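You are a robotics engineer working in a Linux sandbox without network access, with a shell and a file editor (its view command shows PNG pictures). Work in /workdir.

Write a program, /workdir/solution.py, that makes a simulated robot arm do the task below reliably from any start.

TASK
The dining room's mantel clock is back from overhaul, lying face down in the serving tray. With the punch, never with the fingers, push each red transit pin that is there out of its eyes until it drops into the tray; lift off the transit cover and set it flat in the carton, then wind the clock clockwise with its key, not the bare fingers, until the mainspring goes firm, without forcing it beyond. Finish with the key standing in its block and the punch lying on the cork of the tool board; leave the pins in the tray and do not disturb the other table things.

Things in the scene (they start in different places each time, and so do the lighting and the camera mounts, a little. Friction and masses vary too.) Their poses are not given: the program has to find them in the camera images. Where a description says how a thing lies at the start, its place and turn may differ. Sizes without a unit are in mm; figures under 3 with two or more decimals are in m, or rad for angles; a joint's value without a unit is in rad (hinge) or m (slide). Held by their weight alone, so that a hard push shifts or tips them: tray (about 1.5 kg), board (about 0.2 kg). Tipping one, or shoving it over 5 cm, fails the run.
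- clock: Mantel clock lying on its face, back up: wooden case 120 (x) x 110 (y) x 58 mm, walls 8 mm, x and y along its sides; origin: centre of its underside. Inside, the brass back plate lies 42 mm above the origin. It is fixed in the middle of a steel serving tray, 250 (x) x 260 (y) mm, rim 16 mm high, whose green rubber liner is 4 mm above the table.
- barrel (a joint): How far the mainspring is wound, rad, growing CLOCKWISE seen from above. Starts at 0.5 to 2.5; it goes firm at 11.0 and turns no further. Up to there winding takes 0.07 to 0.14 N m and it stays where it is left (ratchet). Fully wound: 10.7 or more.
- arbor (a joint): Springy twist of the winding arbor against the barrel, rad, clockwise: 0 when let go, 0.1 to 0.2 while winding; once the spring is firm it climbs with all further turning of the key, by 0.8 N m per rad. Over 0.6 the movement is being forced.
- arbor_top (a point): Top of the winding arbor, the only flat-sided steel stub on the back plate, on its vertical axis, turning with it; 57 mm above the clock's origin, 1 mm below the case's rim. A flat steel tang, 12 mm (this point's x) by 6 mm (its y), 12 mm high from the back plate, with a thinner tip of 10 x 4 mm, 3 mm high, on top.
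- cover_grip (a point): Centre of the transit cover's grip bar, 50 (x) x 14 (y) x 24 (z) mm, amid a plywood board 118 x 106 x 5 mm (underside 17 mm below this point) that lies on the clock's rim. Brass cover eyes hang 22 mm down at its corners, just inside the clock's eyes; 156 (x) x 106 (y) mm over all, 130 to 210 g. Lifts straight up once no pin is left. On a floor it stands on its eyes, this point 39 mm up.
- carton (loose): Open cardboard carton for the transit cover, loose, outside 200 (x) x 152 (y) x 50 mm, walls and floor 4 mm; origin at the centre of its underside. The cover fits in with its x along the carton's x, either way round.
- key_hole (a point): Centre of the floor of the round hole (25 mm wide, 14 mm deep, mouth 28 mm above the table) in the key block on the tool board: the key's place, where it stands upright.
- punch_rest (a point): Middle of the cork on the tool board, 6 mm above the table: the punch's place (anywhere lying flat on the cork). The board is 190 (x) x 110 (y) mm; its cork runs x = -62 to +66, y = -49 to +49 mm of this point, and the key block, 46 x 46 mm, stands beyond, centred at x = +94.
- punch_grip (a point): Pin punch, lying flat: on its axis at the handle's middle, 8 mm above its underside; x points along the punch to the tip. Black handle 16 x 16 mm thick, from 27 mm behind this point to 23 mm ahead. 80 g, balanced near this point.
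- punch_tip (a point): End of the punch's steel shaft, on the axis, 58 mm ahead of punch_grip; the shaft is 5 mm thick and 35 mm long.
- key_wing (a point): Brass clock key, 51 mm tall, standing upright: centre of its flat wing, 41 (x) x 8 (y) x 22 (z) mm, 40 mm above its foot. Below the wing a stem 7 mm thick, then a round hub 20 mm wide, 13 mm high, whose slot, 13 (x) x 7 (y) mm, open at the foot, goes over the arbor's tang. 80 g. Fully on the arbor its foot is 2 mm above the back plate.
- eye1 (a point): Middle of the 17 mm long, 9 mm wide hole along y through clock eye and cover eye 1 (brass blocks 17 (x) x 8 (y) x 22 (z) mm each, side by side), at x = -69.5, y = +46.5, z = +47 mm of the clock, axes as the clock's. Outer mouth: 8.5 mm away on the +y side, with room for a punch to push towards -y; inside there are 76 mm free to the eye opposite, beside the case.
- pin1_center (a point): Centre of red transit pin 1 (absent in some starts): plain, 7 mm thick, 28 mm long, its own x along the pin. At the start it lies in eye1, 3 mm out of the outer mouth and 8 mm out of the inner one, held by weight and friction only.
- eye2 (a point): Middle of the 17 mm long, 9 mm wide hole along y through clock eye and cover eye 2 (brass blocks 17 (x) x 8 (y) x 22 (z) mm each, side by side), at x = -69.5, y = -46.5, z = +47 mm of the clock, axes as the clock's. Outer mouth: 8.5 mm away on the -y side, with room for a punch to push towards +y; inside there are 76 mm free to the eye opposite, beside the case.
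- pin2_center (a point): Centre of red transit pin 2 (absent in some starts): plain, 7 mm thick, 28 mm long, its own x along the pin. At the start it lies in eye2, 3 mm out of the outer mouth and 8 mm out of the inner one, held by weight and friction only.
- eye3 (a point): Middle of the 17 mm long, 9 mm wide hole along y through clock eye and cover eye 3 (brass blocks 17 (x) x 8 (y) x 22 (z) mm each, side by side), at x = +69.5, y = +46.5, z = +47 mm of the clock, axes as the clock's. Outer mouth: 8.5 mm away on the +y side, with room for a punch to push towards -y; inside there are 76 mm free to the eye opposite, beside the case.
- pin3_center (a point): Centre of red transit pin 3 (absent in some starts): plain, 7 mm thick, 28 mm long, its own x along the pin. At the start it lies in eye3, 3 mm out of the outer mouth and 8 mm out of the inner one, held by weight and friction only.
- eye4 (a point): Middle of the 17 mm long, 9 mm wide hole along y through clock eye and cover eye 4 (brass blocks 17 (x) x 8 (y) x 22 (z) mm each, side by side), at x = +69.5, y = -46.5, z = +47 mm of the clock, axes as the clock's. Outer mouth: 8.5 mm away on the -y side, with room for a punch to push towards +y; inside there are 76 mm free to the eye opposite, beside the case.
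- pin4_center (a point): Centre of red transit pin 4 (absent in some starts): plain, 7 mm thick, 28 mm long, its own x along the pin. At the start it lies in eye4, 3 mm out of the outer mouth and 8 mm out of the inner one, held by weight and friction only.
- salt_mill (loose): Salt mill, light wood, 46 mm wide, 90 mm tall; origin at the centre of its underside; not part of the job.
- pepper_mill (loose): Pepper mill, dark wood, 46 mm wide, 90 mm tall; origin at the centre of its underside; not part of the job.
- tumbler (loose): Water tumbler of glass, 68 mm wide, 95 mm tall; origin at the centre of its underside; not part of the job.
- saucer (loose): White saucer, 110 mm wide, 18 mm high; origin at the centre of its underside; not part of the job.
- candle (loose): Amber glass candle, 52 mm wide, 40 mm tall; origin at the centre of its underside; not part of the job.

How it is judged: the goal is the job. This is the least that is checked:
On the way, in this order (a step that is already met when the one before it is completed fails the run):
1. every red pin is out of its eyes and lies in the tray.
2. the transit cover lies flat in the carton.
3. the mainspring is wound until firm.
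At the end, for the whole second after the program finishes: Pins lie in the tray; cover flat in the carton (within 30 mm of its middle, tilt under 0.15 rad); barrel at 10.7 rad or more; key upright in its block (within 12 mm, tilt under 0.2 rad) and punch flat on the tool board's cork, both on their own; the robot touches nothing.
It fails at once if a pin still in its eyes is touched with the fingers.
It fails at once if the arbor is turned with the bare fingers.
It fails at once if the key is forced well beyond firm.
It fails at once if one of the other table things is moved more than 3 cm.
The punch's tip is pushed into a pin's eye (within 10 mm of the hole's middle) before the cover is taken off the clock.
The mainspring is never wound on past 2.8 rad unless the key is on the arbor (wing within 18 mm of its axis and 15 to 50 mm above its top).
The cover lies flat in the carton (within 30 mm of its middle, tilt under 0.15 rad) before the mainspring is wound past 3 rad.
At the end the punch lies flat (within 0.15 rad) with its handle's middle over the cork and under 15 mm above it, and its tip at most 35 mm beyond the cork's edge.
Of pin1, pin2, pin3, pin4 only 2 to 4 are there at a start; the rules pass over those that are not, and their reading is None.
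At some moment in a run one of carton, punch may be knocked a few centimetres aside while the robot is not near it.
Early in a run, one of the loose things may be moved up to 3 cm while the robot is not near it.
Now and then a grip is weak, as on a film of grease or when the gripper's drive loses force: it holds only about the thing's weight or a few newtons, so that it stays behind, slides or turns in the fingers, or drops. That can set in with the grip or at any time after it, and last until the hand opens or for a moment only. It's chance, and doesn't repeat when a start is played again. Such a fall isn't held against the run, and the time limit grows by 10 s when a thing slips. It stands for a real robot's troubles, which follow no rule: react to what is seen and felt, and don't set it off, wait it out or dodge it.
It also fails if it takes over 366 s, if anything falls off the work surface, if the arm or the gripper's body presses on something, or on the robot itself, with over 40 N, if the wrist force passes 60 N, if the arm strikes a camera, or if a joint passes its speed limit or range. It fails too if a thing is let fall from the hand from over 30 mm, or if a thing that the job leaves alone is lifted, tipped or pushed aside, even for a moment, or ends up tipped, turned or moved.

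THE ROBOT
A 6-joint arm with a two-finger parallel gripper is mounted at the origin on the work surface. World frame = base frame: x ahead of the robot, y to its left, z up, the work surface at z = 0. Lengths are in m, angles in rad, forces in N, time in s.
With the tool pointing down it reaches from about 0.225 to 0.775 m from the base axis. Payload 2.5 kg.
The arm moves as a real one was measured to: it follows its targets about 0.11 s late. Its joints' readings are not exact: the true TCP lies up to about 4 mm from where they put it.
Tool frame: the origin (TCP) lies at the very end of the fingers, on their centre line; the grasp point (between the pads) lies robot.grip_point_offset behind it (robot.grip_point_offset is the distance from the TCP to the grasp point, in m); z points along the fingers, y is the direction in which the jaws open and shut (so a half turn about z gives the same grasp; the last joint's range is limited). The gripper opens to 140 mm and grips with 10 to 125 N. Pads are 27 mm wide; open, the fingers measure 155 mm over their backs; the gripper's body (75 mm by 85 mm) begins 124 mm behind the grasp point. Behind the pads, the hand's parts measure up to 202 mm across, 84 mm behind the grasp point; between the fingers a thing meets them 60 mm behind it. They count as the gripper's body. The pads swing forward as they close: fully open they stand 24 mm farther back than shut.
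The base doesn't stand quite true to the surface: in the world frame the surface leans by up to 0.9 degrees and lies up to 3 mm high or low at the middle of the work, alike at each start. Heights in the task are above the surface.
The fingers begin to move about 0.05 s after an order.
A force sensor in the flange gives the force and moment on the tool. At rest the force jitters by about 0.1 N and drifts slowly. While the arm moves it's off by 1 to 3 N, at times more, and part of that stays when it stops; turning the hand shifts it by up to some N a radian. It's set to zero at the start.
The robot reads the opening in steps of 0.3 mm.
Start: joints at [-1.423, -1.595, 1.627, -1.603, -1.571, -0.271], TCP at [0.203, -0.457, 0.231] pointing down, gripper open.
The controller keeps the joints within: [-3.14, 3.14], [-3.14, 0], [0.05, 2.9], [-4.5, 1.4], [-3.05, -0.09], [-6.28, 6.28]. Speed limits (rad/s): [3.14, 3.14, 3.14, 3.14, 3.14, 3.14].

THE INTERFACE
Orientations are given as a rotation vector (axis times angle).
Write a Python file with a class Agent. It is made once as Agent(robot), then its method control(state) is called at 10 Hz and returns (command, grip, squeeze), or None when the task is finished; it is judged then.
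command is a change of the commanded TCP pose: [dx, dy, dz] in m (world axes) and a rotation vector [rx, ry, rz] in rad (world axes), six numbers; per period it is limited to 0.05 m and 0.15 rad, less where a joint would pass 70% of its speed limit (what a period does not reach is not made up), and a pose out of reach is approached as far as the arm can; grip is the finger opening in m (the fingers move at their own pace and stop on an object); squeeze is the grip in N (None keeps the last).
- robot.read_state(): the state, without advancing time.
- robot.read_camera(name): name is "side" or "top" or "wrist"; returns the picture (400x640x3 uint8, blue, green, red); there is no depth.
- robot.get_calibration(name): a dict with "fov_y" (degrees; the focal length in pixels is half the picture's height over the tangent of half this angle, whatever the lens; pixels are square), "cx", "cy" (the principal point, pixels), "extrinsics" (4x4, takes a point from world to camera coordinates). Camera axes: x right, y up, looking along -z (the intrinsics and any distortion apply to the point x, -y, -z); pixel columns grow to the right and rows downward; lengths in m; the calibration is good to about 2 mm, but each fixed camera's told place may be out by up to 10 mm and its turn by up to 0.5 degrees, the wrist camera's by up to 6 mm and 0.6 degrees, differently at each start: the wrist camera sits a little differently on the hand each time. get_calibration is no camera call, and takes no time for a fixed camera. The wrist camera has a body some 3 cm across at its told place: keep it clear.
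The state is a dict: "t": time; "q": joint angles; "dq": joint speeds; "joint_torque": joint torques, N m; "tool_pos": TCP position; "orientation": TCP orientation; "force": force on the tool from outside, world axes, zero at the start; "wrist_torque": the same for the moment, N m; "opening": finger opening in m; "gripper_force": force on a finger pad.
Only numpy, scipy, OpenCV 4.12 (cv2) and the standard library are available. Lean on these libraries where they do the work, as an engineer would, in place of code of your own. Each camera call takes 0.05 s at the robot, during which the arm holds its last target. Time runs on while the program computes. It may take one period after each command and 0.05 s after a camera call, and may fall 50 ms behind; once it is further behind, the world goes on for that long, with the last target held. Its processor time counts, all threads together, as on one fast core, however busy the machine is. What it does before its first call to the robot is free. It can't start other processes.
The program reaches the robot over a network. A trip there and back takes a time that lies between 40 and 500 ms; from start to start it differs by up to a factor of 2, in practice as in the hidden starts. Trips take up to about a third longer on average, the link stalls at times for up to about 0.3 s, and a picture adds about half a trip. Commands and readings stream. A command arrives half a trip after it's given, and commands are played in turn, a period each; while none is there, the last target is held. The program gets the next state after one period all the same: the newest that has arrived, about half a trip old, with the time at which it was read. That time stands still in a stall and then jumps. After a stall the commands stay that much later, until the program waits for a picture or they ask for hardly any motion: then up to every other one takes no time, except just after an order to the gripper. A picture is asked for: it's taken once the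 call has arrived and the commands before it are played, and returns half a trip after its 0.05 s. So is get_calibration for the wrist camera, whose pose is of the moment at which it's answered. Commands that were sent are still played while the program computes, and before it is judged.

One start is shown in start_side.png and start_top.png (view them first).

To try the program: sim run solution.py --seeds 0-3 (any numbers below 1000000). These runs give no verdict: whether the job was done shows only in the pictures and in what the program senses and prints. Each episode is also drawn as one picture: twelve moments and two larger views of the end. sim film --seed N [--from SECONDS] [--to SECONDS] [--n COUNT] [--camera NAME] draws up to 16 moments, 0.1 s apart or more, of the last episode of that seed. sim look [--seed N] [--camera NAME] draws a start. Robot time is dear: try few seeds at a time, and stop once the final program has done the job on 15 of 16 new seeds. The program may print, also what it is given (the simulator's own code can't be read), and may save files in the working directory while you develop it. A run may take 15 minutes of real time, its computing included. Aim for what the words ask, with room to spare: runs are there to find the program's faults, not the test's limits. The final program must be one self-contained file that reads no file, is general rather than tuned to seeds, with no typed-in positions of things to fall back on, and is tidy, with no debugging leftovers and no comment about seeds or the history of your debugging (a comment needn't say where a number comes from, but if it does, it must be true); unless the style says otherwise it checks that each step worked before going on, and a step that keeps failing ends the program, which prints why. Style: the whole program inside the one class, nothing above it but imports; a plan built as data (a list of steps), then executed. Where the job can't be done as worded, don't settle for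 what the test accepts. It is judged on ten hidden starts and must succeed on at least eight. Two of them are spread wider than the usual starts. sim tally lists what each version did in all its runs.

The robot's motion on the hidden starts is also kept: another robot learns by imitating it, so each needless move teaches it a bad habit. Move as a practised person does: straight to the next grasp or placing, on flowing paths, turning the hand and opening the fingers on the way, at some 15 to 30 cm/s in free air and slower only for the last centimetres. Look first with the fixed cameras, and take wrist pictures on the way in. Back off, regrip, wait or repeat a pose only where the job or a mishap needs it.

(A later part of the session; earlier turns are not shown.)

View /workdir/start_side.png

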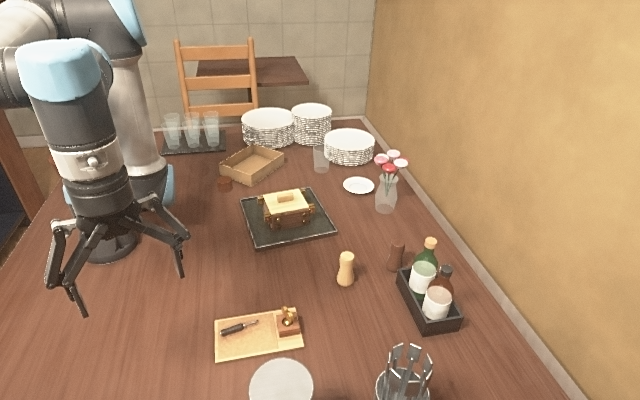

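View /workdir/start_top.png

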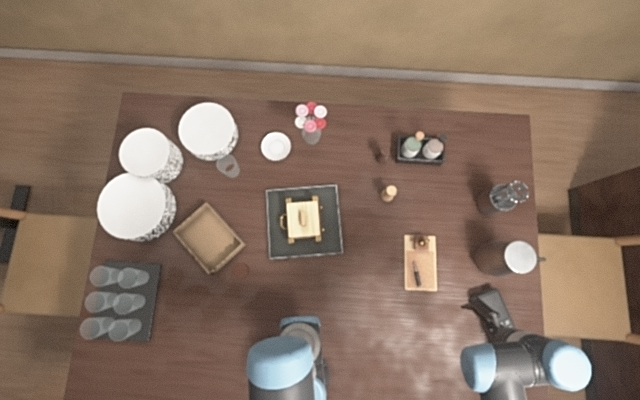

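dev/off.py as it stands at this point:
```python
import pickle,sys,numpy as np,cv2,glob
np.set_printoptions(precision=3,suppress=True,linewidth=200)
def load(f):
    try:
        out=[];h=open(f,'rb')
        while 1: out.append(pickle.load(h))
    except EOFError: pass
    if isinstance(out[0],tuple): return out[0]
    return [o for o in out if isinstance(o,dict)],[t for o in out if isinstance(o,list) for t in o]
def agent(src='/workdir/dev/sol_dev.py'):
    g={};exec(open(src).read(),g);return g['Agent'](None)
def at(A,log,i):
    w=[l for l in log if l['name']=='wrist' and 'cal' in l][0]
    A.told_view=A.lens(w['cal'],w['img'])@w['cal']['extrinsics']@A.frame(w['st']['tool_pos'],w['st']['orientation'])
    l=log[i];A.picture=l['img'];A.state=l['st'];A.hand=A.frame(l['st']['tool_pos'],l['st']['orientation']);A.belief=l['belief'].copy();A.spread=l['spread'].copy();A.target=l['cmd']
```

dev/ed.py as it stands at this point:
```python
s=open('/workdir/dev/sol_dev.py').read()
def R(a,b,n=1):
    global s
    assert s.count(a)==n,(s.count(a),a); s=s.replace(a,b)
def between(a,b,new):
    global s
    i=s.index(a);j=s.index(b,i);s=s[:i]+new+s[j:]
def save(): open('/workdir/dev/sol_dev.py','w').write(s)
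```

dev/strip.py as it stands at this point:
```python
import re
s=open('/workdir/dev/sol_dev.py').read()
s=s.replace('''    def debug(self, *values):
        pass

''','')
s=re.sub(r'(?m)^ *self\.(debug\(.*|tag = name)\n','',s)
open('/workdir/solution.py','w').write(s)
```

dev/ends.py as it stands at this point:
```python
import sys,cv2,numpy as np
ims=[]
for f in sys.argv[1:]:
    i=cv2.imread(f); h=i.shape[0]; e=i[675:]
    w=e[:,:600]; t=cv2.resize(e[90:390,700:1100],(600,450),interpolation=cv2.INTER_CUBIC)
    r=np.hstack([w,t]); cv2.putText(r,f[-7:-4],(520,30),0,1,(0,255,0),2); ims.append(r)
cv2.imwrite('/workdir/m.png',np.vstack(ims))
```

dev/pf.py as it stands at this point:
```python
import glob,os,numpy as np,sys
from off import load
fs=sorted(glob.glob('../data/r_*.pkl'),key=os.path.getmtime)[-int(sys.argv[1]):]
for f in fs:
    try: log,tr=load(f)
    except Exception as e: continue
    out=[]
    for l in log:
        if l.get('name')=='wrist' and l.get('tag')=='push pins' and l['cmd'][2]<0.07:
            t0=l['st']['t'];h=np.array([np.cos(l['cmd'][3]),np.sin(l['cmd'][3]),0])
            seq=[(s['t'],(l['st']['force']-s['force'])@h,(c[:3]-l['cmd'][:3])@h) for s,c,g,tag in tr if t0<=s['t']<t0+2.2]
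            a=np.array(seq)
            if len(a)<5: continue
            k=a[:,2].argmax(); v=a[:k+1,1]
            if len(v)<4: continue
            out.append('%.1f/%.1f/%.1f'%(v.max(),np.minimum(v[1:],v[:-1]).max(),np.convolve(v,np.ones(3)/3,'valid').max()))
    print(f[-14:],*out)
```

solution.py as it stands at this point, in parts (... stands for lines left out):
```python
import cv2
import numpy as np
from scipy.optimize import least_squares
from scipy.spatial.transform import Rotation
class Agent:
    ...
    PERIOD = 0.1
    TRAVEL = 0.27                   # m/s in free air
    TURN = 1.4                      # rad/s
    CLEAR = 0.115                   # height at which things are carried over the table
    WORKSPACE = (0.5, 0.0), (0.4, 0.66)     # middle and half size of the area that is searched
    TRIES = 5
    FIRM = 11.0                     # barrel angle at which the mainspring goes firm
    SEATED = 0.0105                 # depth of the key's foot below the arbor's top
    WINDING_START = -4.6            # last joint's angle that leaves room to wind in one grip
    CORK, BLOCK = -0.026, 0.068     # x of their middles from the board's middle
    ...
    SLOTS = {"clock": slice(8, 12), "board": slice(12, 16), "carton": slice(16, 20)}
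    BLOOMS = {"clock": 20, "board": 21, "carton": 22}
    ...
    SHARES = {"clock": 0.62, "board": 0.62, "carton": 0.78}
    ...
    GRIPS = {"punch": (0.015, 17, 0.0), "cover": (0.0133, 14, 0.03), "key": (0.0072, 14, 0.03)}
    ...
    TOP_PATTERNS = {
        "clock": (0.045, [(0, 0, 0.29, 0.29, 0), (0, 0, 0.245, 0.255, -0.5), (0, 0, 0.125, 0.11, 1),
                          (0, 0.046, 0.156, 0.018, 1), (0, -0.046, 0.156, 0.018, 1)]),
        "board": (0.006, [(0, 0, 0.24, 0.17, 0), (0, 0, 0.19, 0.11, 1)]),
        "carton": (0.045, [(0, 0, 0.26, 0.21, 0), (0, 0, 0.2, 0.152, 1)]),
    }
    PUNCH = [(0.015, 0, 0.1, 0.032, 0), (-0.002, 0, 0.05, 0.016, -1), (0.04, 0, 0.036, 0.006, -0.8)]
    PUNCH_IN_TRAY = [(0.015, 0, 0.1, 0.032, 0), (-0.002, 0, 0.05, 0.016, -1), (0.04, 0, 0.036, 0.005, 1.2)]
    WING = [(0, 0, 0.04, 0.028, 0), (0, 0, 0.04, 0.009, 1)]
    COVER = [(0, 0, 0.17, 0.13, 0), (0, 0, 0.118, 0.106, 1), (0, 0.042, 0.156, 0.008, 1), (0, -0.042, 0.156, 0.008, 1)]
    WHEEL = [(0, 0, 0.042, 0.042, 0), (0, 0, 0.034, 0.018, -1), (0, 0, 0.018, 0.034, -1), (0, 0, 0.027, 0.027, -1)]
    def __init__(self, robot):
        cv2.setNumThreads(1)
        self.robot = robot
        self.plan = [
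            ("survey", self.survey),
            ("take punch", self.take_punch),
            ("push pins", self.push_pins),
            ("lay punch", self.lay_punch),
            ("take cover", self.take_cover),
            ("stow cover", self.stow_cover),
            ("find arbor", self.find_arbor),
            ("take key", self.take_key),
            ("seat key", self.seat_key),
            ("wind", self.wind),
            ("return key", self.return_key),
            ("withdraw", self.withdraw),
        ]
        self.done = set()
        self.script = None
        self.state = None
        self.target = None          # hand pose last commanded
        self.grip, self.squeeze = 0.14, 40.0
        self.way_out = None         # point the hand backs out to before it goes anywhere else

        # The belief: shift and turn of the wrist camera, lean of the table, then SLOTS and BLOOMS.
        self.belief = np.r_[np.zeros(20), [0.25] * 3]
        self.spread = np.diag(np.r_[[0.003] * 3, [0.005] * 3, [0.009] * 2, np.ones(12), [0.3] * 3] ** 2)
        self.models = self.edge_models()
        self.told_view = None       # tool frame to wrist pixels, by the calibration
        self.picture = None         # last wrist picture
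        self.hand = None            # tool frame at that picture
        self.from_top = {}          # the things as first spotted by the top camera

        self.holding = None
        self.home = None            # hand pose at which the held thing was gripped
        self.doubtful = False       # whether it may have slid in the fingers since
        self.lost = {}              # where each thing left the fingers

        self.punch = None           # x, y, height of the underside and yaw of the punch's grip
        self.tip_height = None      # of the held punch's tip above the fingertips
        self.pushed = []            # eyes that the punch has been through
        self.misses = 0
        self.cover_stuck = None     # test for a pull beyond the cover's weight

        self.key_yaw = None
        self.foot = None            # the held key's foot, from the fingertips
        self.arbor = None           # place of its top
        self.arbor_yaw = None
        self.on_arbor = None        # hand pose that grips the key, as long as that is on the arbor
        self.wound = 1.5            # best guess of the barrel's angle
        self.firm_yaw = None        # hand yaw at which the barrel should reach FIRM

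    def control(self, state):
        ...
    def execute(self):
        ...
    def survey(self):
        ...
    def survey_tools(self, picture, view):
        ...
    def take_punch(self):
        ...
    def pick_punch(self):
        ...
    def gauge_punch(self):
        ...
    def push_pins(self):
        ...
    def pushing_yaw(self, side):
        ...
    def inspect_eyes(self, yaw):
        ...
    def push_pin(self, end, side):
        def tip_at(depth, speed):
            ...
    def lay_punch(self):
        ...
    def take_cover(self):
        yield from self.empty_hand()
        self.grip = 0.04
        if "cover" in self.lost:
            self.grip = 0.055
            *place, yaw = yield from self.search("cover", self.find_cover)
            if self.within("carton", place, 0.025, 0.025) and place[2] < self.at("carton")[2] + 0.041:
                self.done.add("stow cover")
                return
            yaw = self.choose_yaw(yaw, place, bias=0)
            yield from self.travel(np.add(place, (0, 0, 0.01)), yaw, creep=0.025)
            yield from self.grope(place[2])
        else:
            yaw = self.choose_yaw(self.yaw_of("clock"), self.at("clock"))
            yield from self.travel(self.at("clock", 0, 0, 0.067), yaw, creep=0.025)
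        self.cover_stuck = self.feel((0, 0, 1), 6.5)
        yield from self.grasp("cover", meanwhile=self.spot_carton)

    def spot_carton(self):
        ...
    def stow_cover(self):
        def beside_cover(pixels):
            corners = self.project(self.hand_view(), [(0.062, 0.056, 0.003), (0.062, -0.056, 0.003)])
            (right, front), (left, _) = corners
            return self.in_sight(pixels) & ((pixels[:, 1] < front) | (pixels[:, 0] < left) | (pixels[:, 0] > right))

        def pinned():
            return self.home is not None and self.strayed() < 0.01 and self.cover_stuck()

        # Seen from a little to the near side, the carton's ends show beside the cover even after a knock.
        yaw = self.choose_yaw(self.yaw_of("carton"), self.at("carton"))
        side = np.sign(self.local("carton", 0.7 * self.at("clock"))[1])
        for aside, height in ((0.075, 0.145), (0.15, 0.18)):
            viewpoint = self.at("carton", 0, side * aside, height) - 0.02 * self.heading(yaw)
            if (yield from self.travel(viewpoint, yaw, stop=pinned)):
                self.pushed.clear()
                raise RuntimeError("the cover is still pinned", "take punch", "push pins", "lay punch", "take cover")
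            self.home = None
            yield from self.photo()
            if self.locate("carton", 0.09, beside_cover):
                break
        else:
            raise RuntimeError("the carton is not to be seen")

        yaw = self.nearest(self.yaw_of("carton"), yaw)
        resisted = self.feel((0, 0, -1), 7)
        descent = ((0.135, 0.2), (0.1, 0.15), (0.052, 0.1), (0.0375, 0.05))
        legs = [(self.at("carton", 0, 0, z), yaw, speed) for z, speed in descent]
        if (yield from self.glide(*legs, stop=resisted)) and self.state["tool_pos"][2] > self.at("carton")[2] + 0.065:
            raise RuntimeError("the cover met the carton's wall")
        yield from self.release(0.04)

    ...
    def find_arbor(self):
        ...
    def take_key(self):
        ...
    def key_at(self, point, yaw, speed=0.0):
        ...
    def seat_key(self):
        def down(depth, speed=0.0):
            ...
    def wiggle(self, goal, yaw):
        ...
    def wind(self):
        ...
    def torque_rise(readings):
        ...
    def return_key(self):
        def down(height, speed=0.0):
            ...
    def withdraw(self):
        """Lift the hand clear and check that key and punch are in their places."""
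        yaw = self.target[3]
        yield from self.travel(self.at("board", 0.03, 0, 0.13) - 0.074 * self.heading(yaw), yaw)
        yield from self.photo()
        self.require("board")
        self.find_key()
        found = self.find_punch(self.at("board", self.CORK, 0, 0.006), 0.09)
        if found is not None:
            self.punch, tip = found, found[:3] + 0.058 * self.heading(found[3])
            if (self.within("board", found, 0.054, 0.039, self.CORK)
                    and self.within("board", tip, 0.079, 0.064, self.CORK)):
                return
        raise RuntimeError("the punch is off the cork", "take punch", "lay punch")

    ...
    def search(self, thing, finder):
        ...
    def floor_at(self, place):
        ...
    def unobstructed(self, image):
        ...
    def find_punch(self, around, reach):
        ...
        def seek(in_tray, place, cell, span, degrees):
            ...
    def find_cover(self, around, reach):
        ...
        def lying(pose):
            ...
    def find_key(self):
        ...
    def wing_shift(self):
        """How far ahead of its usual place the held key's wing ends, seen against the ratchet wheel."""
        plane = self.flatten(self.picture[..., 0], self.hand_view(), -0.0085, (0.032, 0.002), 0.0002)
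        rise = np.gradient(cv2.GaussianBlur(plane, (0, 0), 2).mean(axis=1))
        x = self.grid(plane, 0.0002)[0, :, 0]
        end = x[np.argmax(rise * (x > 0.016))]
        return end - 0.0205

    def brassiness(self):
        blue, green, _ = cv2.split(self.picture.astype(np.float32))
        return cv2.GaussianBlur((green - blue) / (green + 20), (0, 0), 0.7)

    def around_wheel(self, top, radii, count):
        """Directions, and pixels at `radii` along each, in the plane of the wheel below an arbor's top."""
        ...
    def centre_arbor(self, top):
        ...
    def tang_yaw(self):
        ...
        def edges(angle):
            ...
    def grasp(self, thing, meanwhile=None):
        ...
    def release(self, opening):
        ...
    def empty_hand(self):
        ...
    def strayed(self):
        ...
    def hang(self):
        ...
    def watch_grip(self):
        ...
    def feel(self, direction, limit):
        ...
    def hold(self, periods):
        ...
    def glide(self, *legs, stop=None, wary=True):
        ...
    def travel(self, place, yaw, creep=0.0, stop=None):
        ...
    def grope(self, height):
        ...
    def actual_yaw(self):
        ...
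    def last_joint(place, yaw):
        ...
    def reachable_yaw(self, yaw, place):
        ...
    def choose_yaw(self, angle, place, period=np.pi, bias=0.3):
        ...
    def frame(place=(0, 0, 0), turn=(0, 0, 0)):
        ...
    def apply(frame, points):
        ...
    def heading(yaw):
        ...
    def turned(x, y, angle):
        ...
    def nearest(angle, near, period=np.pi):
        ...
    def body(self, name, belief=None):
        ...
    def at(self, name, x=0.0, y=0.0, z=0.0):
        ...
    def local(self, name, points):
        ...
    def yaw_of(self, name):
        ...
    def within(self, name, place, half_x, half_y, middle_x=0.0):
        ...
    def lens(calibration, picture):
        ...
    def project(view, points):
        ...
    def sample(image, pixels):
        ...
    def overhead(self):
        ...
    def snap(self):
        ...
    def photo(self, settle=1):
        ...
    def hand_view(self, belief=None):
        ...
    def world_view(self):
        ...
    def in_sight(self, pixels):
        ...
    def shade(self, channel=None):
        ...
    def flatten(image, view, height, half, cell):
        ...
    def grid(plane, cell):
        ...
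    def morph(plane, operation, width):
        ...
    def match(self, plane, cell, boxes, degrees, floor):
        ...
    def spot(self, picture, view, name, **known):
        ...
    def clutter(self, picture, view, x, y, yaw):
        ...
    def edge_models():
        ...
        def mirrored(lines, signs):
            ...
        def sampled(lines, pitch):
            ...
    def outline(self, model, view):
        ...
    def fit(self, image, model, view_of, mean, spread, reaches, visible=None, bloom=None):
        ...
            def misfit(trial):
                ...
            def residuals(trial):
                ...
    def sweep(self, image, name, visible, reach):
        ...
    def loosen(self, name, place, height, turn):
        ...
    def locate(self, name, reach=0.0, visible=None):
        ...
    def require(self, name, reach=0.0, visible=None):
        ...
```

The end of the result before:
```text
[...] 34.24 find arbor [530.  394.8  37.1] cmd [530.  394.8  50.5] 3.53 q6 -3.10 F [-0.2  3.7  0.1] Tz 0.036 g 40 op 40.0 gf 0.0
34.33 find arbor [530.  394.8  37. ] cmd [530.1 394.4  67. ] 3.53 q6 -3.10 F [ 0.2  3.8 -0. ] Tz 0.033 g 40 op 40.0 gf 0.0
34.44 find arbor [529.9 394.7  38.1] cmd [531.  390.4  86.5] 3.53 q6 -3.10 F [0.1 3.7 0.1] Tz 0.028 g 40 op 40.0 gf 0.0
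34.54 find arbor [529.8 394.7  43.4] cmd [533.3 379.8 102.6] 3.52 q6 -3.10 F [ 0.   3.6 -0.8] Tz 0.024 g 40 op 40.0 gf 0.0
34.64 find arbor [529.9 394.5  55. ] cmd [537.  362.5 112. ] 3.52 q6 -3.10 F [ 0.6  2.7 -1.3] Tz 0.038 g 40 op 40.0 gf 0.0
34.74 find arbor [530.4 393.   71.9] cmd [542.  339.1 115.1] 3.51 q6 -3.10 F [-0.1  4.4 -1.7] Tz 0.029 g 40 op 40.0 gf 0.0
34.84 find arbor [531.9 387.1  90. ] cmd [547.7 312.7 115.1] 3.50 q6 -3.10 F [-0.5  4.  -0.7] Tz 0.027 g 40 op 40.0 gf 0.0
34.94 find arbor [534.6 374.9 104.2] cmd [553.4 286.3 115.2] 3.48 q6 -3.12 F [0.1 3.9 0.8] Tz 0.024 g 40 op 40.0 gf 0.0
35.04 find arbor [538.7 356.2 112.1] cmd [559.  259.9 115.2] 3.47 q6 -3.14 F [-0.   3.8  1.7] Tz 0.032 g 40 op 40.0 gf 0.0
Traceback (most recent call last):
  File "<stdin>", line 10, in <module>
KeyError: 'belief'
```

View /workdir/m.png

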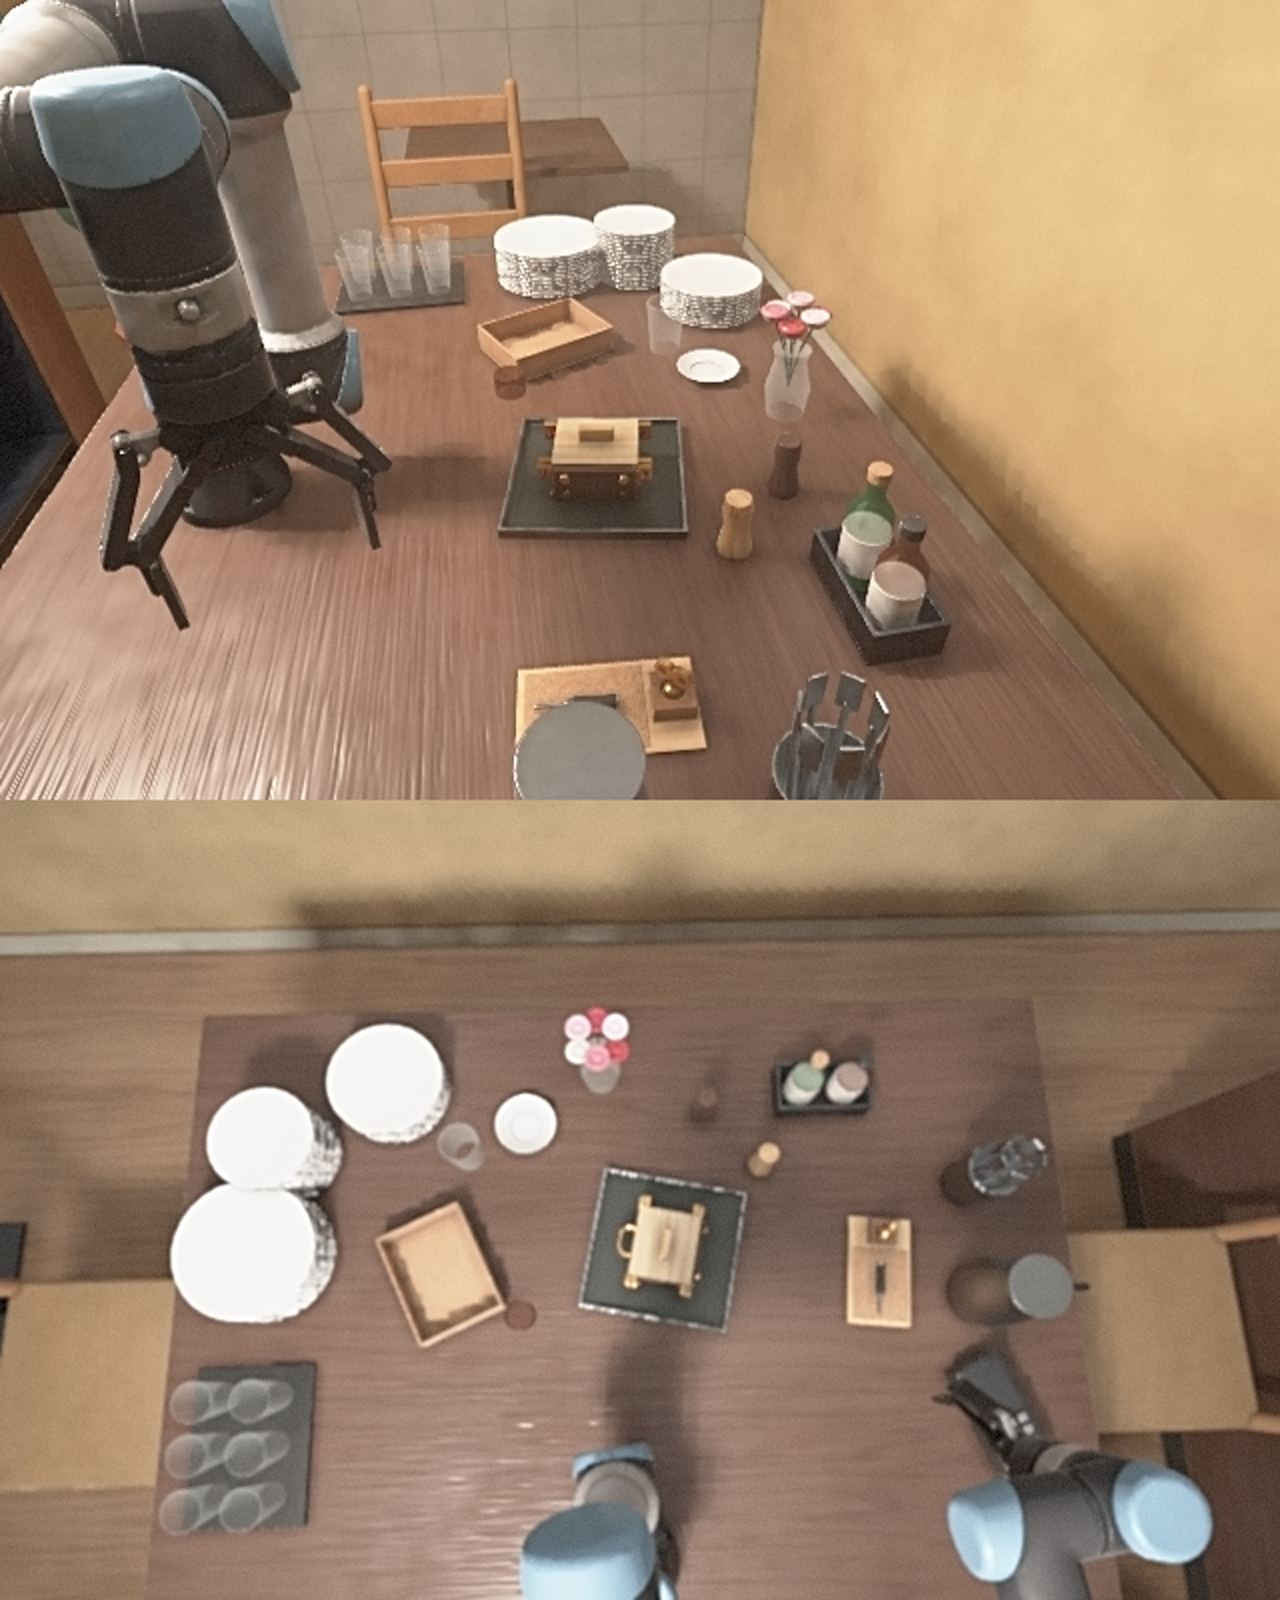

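```bash
cd /workdir/dev; python3 - <<'E'
from off import *
import os
A=agent(); ims=[]
fs=sorted(glob.glob('../data/r_*.pkl'),key=os.path.getmtime)[-60:][::-1]
for f in fs:
    log,tr=load(f)
    if not log or 'belief' not in log[0] or 'tag' not in log[0] or len(log[0]['belief'])!=23: continue
    k=[j for j in range(1,len(tr)) if tr[j][3]=='stow cover' and tr[j][2]>0.03 and tr[j-1][2]==0]
    if k:
        k=k[-1]; Fz=np.array([t[0]['force'][2] for t in tr[k-12:k+3]]); i=[i for i,l in enumerate(log) if l['tag']=='stow cover'][-1]
        b=log[min(i+1,len(log)-1)]['belief']
        print(f[-14:],'rise %.1f'%(Fz[-5:].max()-np.median(Fz[:6])),'z %.1f'%(tr[k][0]['tool_pos'][2]*1e3),'carton',(b[16:19]*1e3).round(1),'clock z %.1f board z %.1f'%(b[10]*1e3,b[14]*1e3),'lean',b[6:8], 'look z %.0f'%(log[i]['cmd'][2]*1e3))
    i=[i for i,l in enumerate(log) if l['tag']=='seat key']
    if not i: continue
    at(A,log,i[0]); s=A.wing_shift()
    im=np.uint8(A.flatten(A.picture,A.hand_view(),-0.0085,(0.04,0.02),0.0002))[::-1,::-1][:260].copy()
    cv2.line(im,(0,int(200-(s+.0205)/.0002)),(60,int(200-(s+.0205)/.0002)),(0,255,0)); cv2.putText(im,'%.1f'%(s*1e3),(5,20),0,.6,(0,0,255),2); ims.append(im)
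ims+=[0*ims[0]]*(-len(ims)%8)
cv2.imwrite('../m.png',np.vstack([np.hstack(ims[i:i+8]) for i in range(0,len(ims),8)]))
log,_=load('../data/r_4718590046.pkl'); l=log[0]; V=A.lens(l['cal'],l['img'])@l['cal']['extrinsics']
def back(u,v,z):
    H=V@np.array([[1,0,0],[0,1,0],[0,0,z],[0,0,1]]); p=np.linalg.solve(H,[u,v,1]); return p[:2]/p[2]
print('base edge',back(474,245,0),'base mid',back(489,245,0)); 
for z in (.15,.18,.2,.22,.25): print(z,back(520,243,z),back(504,243,z))
print('board',back(440,235,0.006))
E
```

View /workdir/m.png

```text
4718589759.pkl rise 43.5 z 40.5 carton [529.8 395.2  -0.5] clock z 3.4 board z -2.8 lean [0.011 0.006] look z 144
4718590046.pkl rise 0.6 z 37.1 carton [435.6 379.3  -0.9] clock z 2.1 board z -4.1 lean [-0.002  0.006] look z 143
3614995054.pkl rise 1.7 z 37.7 carton [455.9 409.6   0.1] clock z 3.9 board z -2.5 lean [0.003 0.004] look z 145
3087448215.pkl rise 2.1 z 37.6 carton [528.1 260.   -0.4] clock z 3.6 board z -1.6 lean [0.004 0.004] look z 144
3087814725.pkl rise -0.5 z 37.9 carton [361.7 386.5  -1.1] clock z 2.9 board z -3.0 lean [0.006 0.008] look z 144
3087465896.pkl rise 0.7 z 37.7 carton [473.6 388.2  -0.4] clock z 3.6 board z -2.9 lean [0.006 0.002] look z 145
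3087754065.pkl rise -0.2 z 36.9 carton [366.1 304.4  -1.6] clock z 2.4 board z -3.7 lean [0.007 0.009] look z 143
2423557053.pkl rise -0.2 z 37.8 carton [463.4 298.7  -1.3] clock z 1.0 board z -4.1 lean [0.001 0.005] look z 105
9143749821.pkl rise 1.5 z 36.7 carton [359.8 346.6  -1.4] clock z 2.6 board z -3.4 lean [0.007 0.006] look z 107
9143783807.pkl rise -0.0 z 37.6 carton [377.7 328.3  -1.7] clock z 2.3 board z -4.6 lean [0.006 0.005] look z 106
8762786656.pkl rise 9.9 z 36.5 carton [490.2 370.2  -1.5] clock z 2.5 board z -3.7 lean [-0.001  0.007] look z 106
8762730625.pkl rise 17.2 z 38.5 carton [559.7 378.9  -0.8] clock z 3.2 board z -3.7 lean [0.007 0.004] look z 107
8471778677.pkl rise 0.3 z 36.5 carton [361.6 350.5  -1.4] clock z 2.9 board z -3.7 lean [0.008 0.009] look z 107
8471437636.pkl rise -0.3 z 37.7 carton [399.6 238.5  -1.2] clock z 2.1 board z -4.0 lean [ 0.011 -0.003] look z 106
8471167876.pkl rise -0.5 z 36.7 carton [378.1 286.4  -1.9] clock z 2.4 board z -4.9 lean [0.005 0.006] look z 106
8471171183.pkl rise 0.0 z 38.5 carton [420.6 318.8  -0.5] clock z 3.6 board z -2.0 lean [0.01  0.002] look z 108
8050051769.pkl rise 33.8 z 39.2 carton [398.8 359.2   0.1] clock z 4.1 board z -2.4 lean [0.006 0.003] look z 108
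7757128493.pkl rise -0.5 z 37.0 carton [538.4 234.4  -1.6] clock z 2.5 board z -3.5 lean [ 0.003 -0.002] look z 106
7744141556.pkl rise 1.7 z 36.6 carton [465.1 288.5  -1.5] clock z 2.2 board z -3.9 lean [0.001 0.006] look z 106
7745497488.pkl rise -0.8 z 37.9 carton [485.8 280.3  -1.5] clock z 1.4 board z -4.4 lean [0.004 0.006] look z 105
7759355198.pkl rise 1.7 z 37.2 carton [483.6 325.8  -1.7] clock z 2.8 board z -3.8 lean [0.005 0.009] look z 107
7611435754.pkl rise -0.3 z 37.7 carton [366.2 382.6  -1. ] clock z 3.1 board z -2.9 lean [0.004 0.008] look z 107
7611591095.pkl rise 0.2 z 36.3 carton [524.8 297.3  -2.3] clock z 1.9 board z -3.5 lean [0.003 0.007] look z 106
7611446647.pkl rise -0.3 z 37.2 carton [461.1 397.   -1.2] clock z 3.3 board z -3.3 lean [0.    0.004] look z 107
7611458894.pkl rise -0.1 z 37.6 carton [496.8 374.3  -0.7] clock z 3.4 board z -3.4 lean [0.008 0.004] look z 107
base edge [ 0.444 -0.606] base mid [ 0.444 -0.661]
0.15 [ 0.443 -0.689] [ 0.443 -0.637]
0.18 [ 0.441 -0.671] [ 0.441 -0.62 ]
0.2 [ 0.44 -0.66] [ 0.44 -0.61]
0.22 [ 0.439 -0.648] [ 0.439 -0.599]
0.25 [ 0.437 -0.63 ] [ 0.437 -0.583]
board [ 0.48  -0.481]
```

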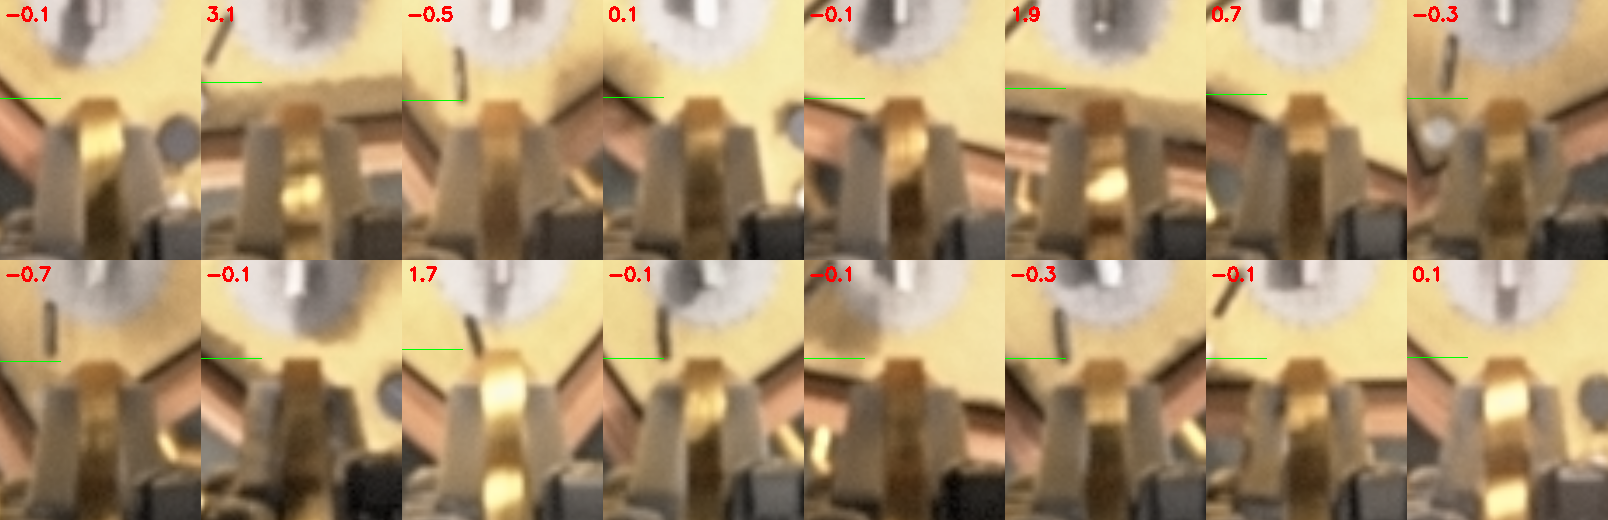

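```bash
cd /workdir/dev; python3 - <<'E'
from off import *
import os
A=agent()
fs=sorted(glob.glob('../data/r_*.pkl'),key=os.path.getmtime)[-60:][::-1]; R=[]
for f in fs:
    log,tr=load(f)
    if not log or 'belief' not in log[0] or 'tag' not in log[0] or len(log[0]['belief'])!=23: continue
    i=[i for i,l in enumerate(log) if l['tag']=='seat key']
    if not i: continue
    at(A,log,i[0]); r=[A.wing_shift()*1e3]
    P=A.flatten(A.picture,A.hand_view(),-0.0085,(0.032,0.009),0.0002); x,y=A.grid(P,0.0002); P=cv2.GaussianBlur(P,(0,0),2); X=x[:,0]
    b,g,rr=cv2.split(P)
    for im,side in ((np.log(b+10),0),(np.log(b+10)-np.log(rr+10),0),(np.log(b+10),1),(b,1),(np.log(g+10)-np.log(rr+10),0)):
        rise=np.gradient(im[:,abs(y[0])<0.002].mean(1))
        if side: rise=rise-np.maximum(np.gradient(im[:,abs(y[0])>0.007].mean(1)),0)
        e=np.argmax(rise*(X>0.016)); other=rise[(X>0.016)&(abs(X-X[e])>0.0016)].max()
        r+=[(X[e]-0.0205)*1e3,other/rise[e]]
    R.append(r)
np.set_printoptions(precision=2);print(np.array(R))
E
```

```text
[[-0.1  -0.3   0.2  -0.5   0.4  -0.3   0.19 -0.1   0.33 -0.5   0.42]
 [ 3.1  -1.3   0.76 -1.5   0.58 -1.5   0.33 -1.3   0.52 -1.3   0.58]
 [-0.5  -0.7   0.2  -0.9   0.41 -0.7   0.19 -0.5   0.29 -0.9   0.43]
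 [ 0.1  -0.3   0.15 -0.3   0.3  -0.3   0.13  0.1   0.2  -0.3   0.35]
 [-0.1  -0.3   0.15 -0.5   0.33 -0.3   0.15 -0.1   0.27 -0.5   0.35]
 [ 1.9  -0.5   0.64 -0.7   0.48 -0.9   0.36 -0.7   0.73 -0.7   0.63]
 [ 0.7   0.5   0.22  0.3   0.37  0.5   0.23  0.7   0.21  0.5   0.35]
 [-0.3  -0.5   0.33 -0.7   0.59 -0.5   0.22 -0.3   0.34 -0.5   0.47]
 [-0.7  -1.1   0.26 -1.1   0.44 -1.1   0.26 -0.7   0.21 -1.1   0.37]
 [-0.1  -0.5   0.18 -0.7   0.29 -0.5   0.2  -0.1   0.15 -0.7   0.33]
 [ 1.7   1.5   0.24  1.5   0.6   1.5   0.26  1.7   0.36  1.7   0.38]
 [-0.1  -0.5   0.19 -0.7   0.35 -0.5   0.19 -0.1   0.25 -0.5   0.33]
 [-0.1  -0.5   0.2  -0.7   0.26 -0.5   0.2  -0.1   0.19 -0.7   0.38]
 [-0.3  -0.5   0.26 -0.7   0.53 -0.5   0.17 -0.3   0.23 -0.5   0.36]
 [-0.1  -0.5   0.16 -0.5   0.35 -0.5   0.13 -0.1   0.21 -0.5   0.34]
 [ 0.1  -0.3   0.12 -0.3   0.39 -0.3   0.12 -0.1   0.17 -0.3   0.32]]
```

```bash
cd /workdir/dev; python3 - <<'E'
from ed import *
between('''        """How far ahead of its usual place the held key''','''    def brassiness''','''        """How far ahead of its usual place the held key's wing ends; an edge that runs on beside it is a shadow."""
        plane = self.flatten(self.picture[..., 0], self.hand_view(), -0.0085, (0.032, 0.009), 0.0002)
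        rise = np.gradient(np.log(cv2.GaussianBlur(plane, (0, 0), 2) + 10), axis=0)
        x, y = self.grid(plane, 0.0002)
        wing, beside = rise[:, abs(y[0]) < 0.002].mean(axis=1), rise[:, abs(y[0]) > 0.007].mean(axis=1)
        end = x[np.argmax((wing - np.maximum(beside, 0)) * (x[:, 0] > 0.016)), 0]
        self.debug("wing", end * 1e3)
        return end - 0.0202

''')
R("(0.052, 0.1), (0.0375, 0.05))","(0.056, 0.1), (0.042, 0.04))")
R('self.at("board", 0.03, 0, 0.13) - 0.074 * self.heading(yaw)','self.at("board", 0.03, 0, 0.14) - 0.048 * self.heading(yaw)')
save()
E
cd ..; python3 dev/strip.py; python3 -m pyflakes solution.py; awk 'length>120' solution.py; md5sum solution.py; sim run solution.py --seeds 183,400-403 | tee -a dev/final.txt | grep -v drawn; python3 dev/ends.py $(ls -t pics/film_*_???.png | head -5 | sort)
```

View /workdir/m.png

```text
0d8a5976adc42f81c505d97da240bfd0  solution.py
seed 183: ran (61.73 s, 0.7 s of it while the program computed)
  peaks (forces smoothed over 0.04 s; joint_speed as a share of its limit): {'wrist_N': 2.96, 'joint_speed': 0.44}
  printed:
    52.5 s: the mainspring went firm; the torque rose by 0.07 N m.
    The clock is wound and the tools are back in their places.
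seed 400: ran (63.81 s, 0.6 s of it while the program computed)
  peaks (forces smoothed over 0.04 s; joint_speed as a share of its limit): {'wrist_N': 2.87, 'joint_speed': 0.5}
  printed:
    55.2 s: the mainspring went firm; the torque rose by 0.08 N m.
    The clock is wound and the tools are back in their places.
seed 401: ran (76.62 s, 0.67 s of it while the program computed)
  peaks (forces smoothed over 0.04 s; joint_speed as a share of its limit): {'wrist_N': 4.87, 'joint_speed': 0.44}
  printed:
    42.0 s, seat key: the key has slid in the fingers
    68.0 s: the mainspring went firm; the torque rose by 0.08 N m.
    The clock is wound and the tools are back in their places.
seed 402: ran (90.86 s, 0.88 s of it while the program computed)
  peaks (forces smoothed over 0.04 s; joint_speed as a share of its limit): {'wrist_N': 13.69, 'joint_speed': 0.5}
  printed:
    14.5 s, push pins: the punch missed a hole
    81.4 s: the mainspring went firm; the torque rose by 0.08 N m.
    The clock is wound and the tools are back in their places.
seed 403: ran (76.55 s, 0.73 s of it while the program computed)
  peaks (forces smoothed over 0.04 s; joint_speed as a share of its limit): {'wrist_N': 25.42, 'joint_speed': 0.44}
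  printed:
    5.4 s, push pins: the grip on the punch is weak
    67.5 s: the mainspring went firm; the torque rose by 0.07 N m.
    The clock is wound and the tools are back in their places.
5 run
```

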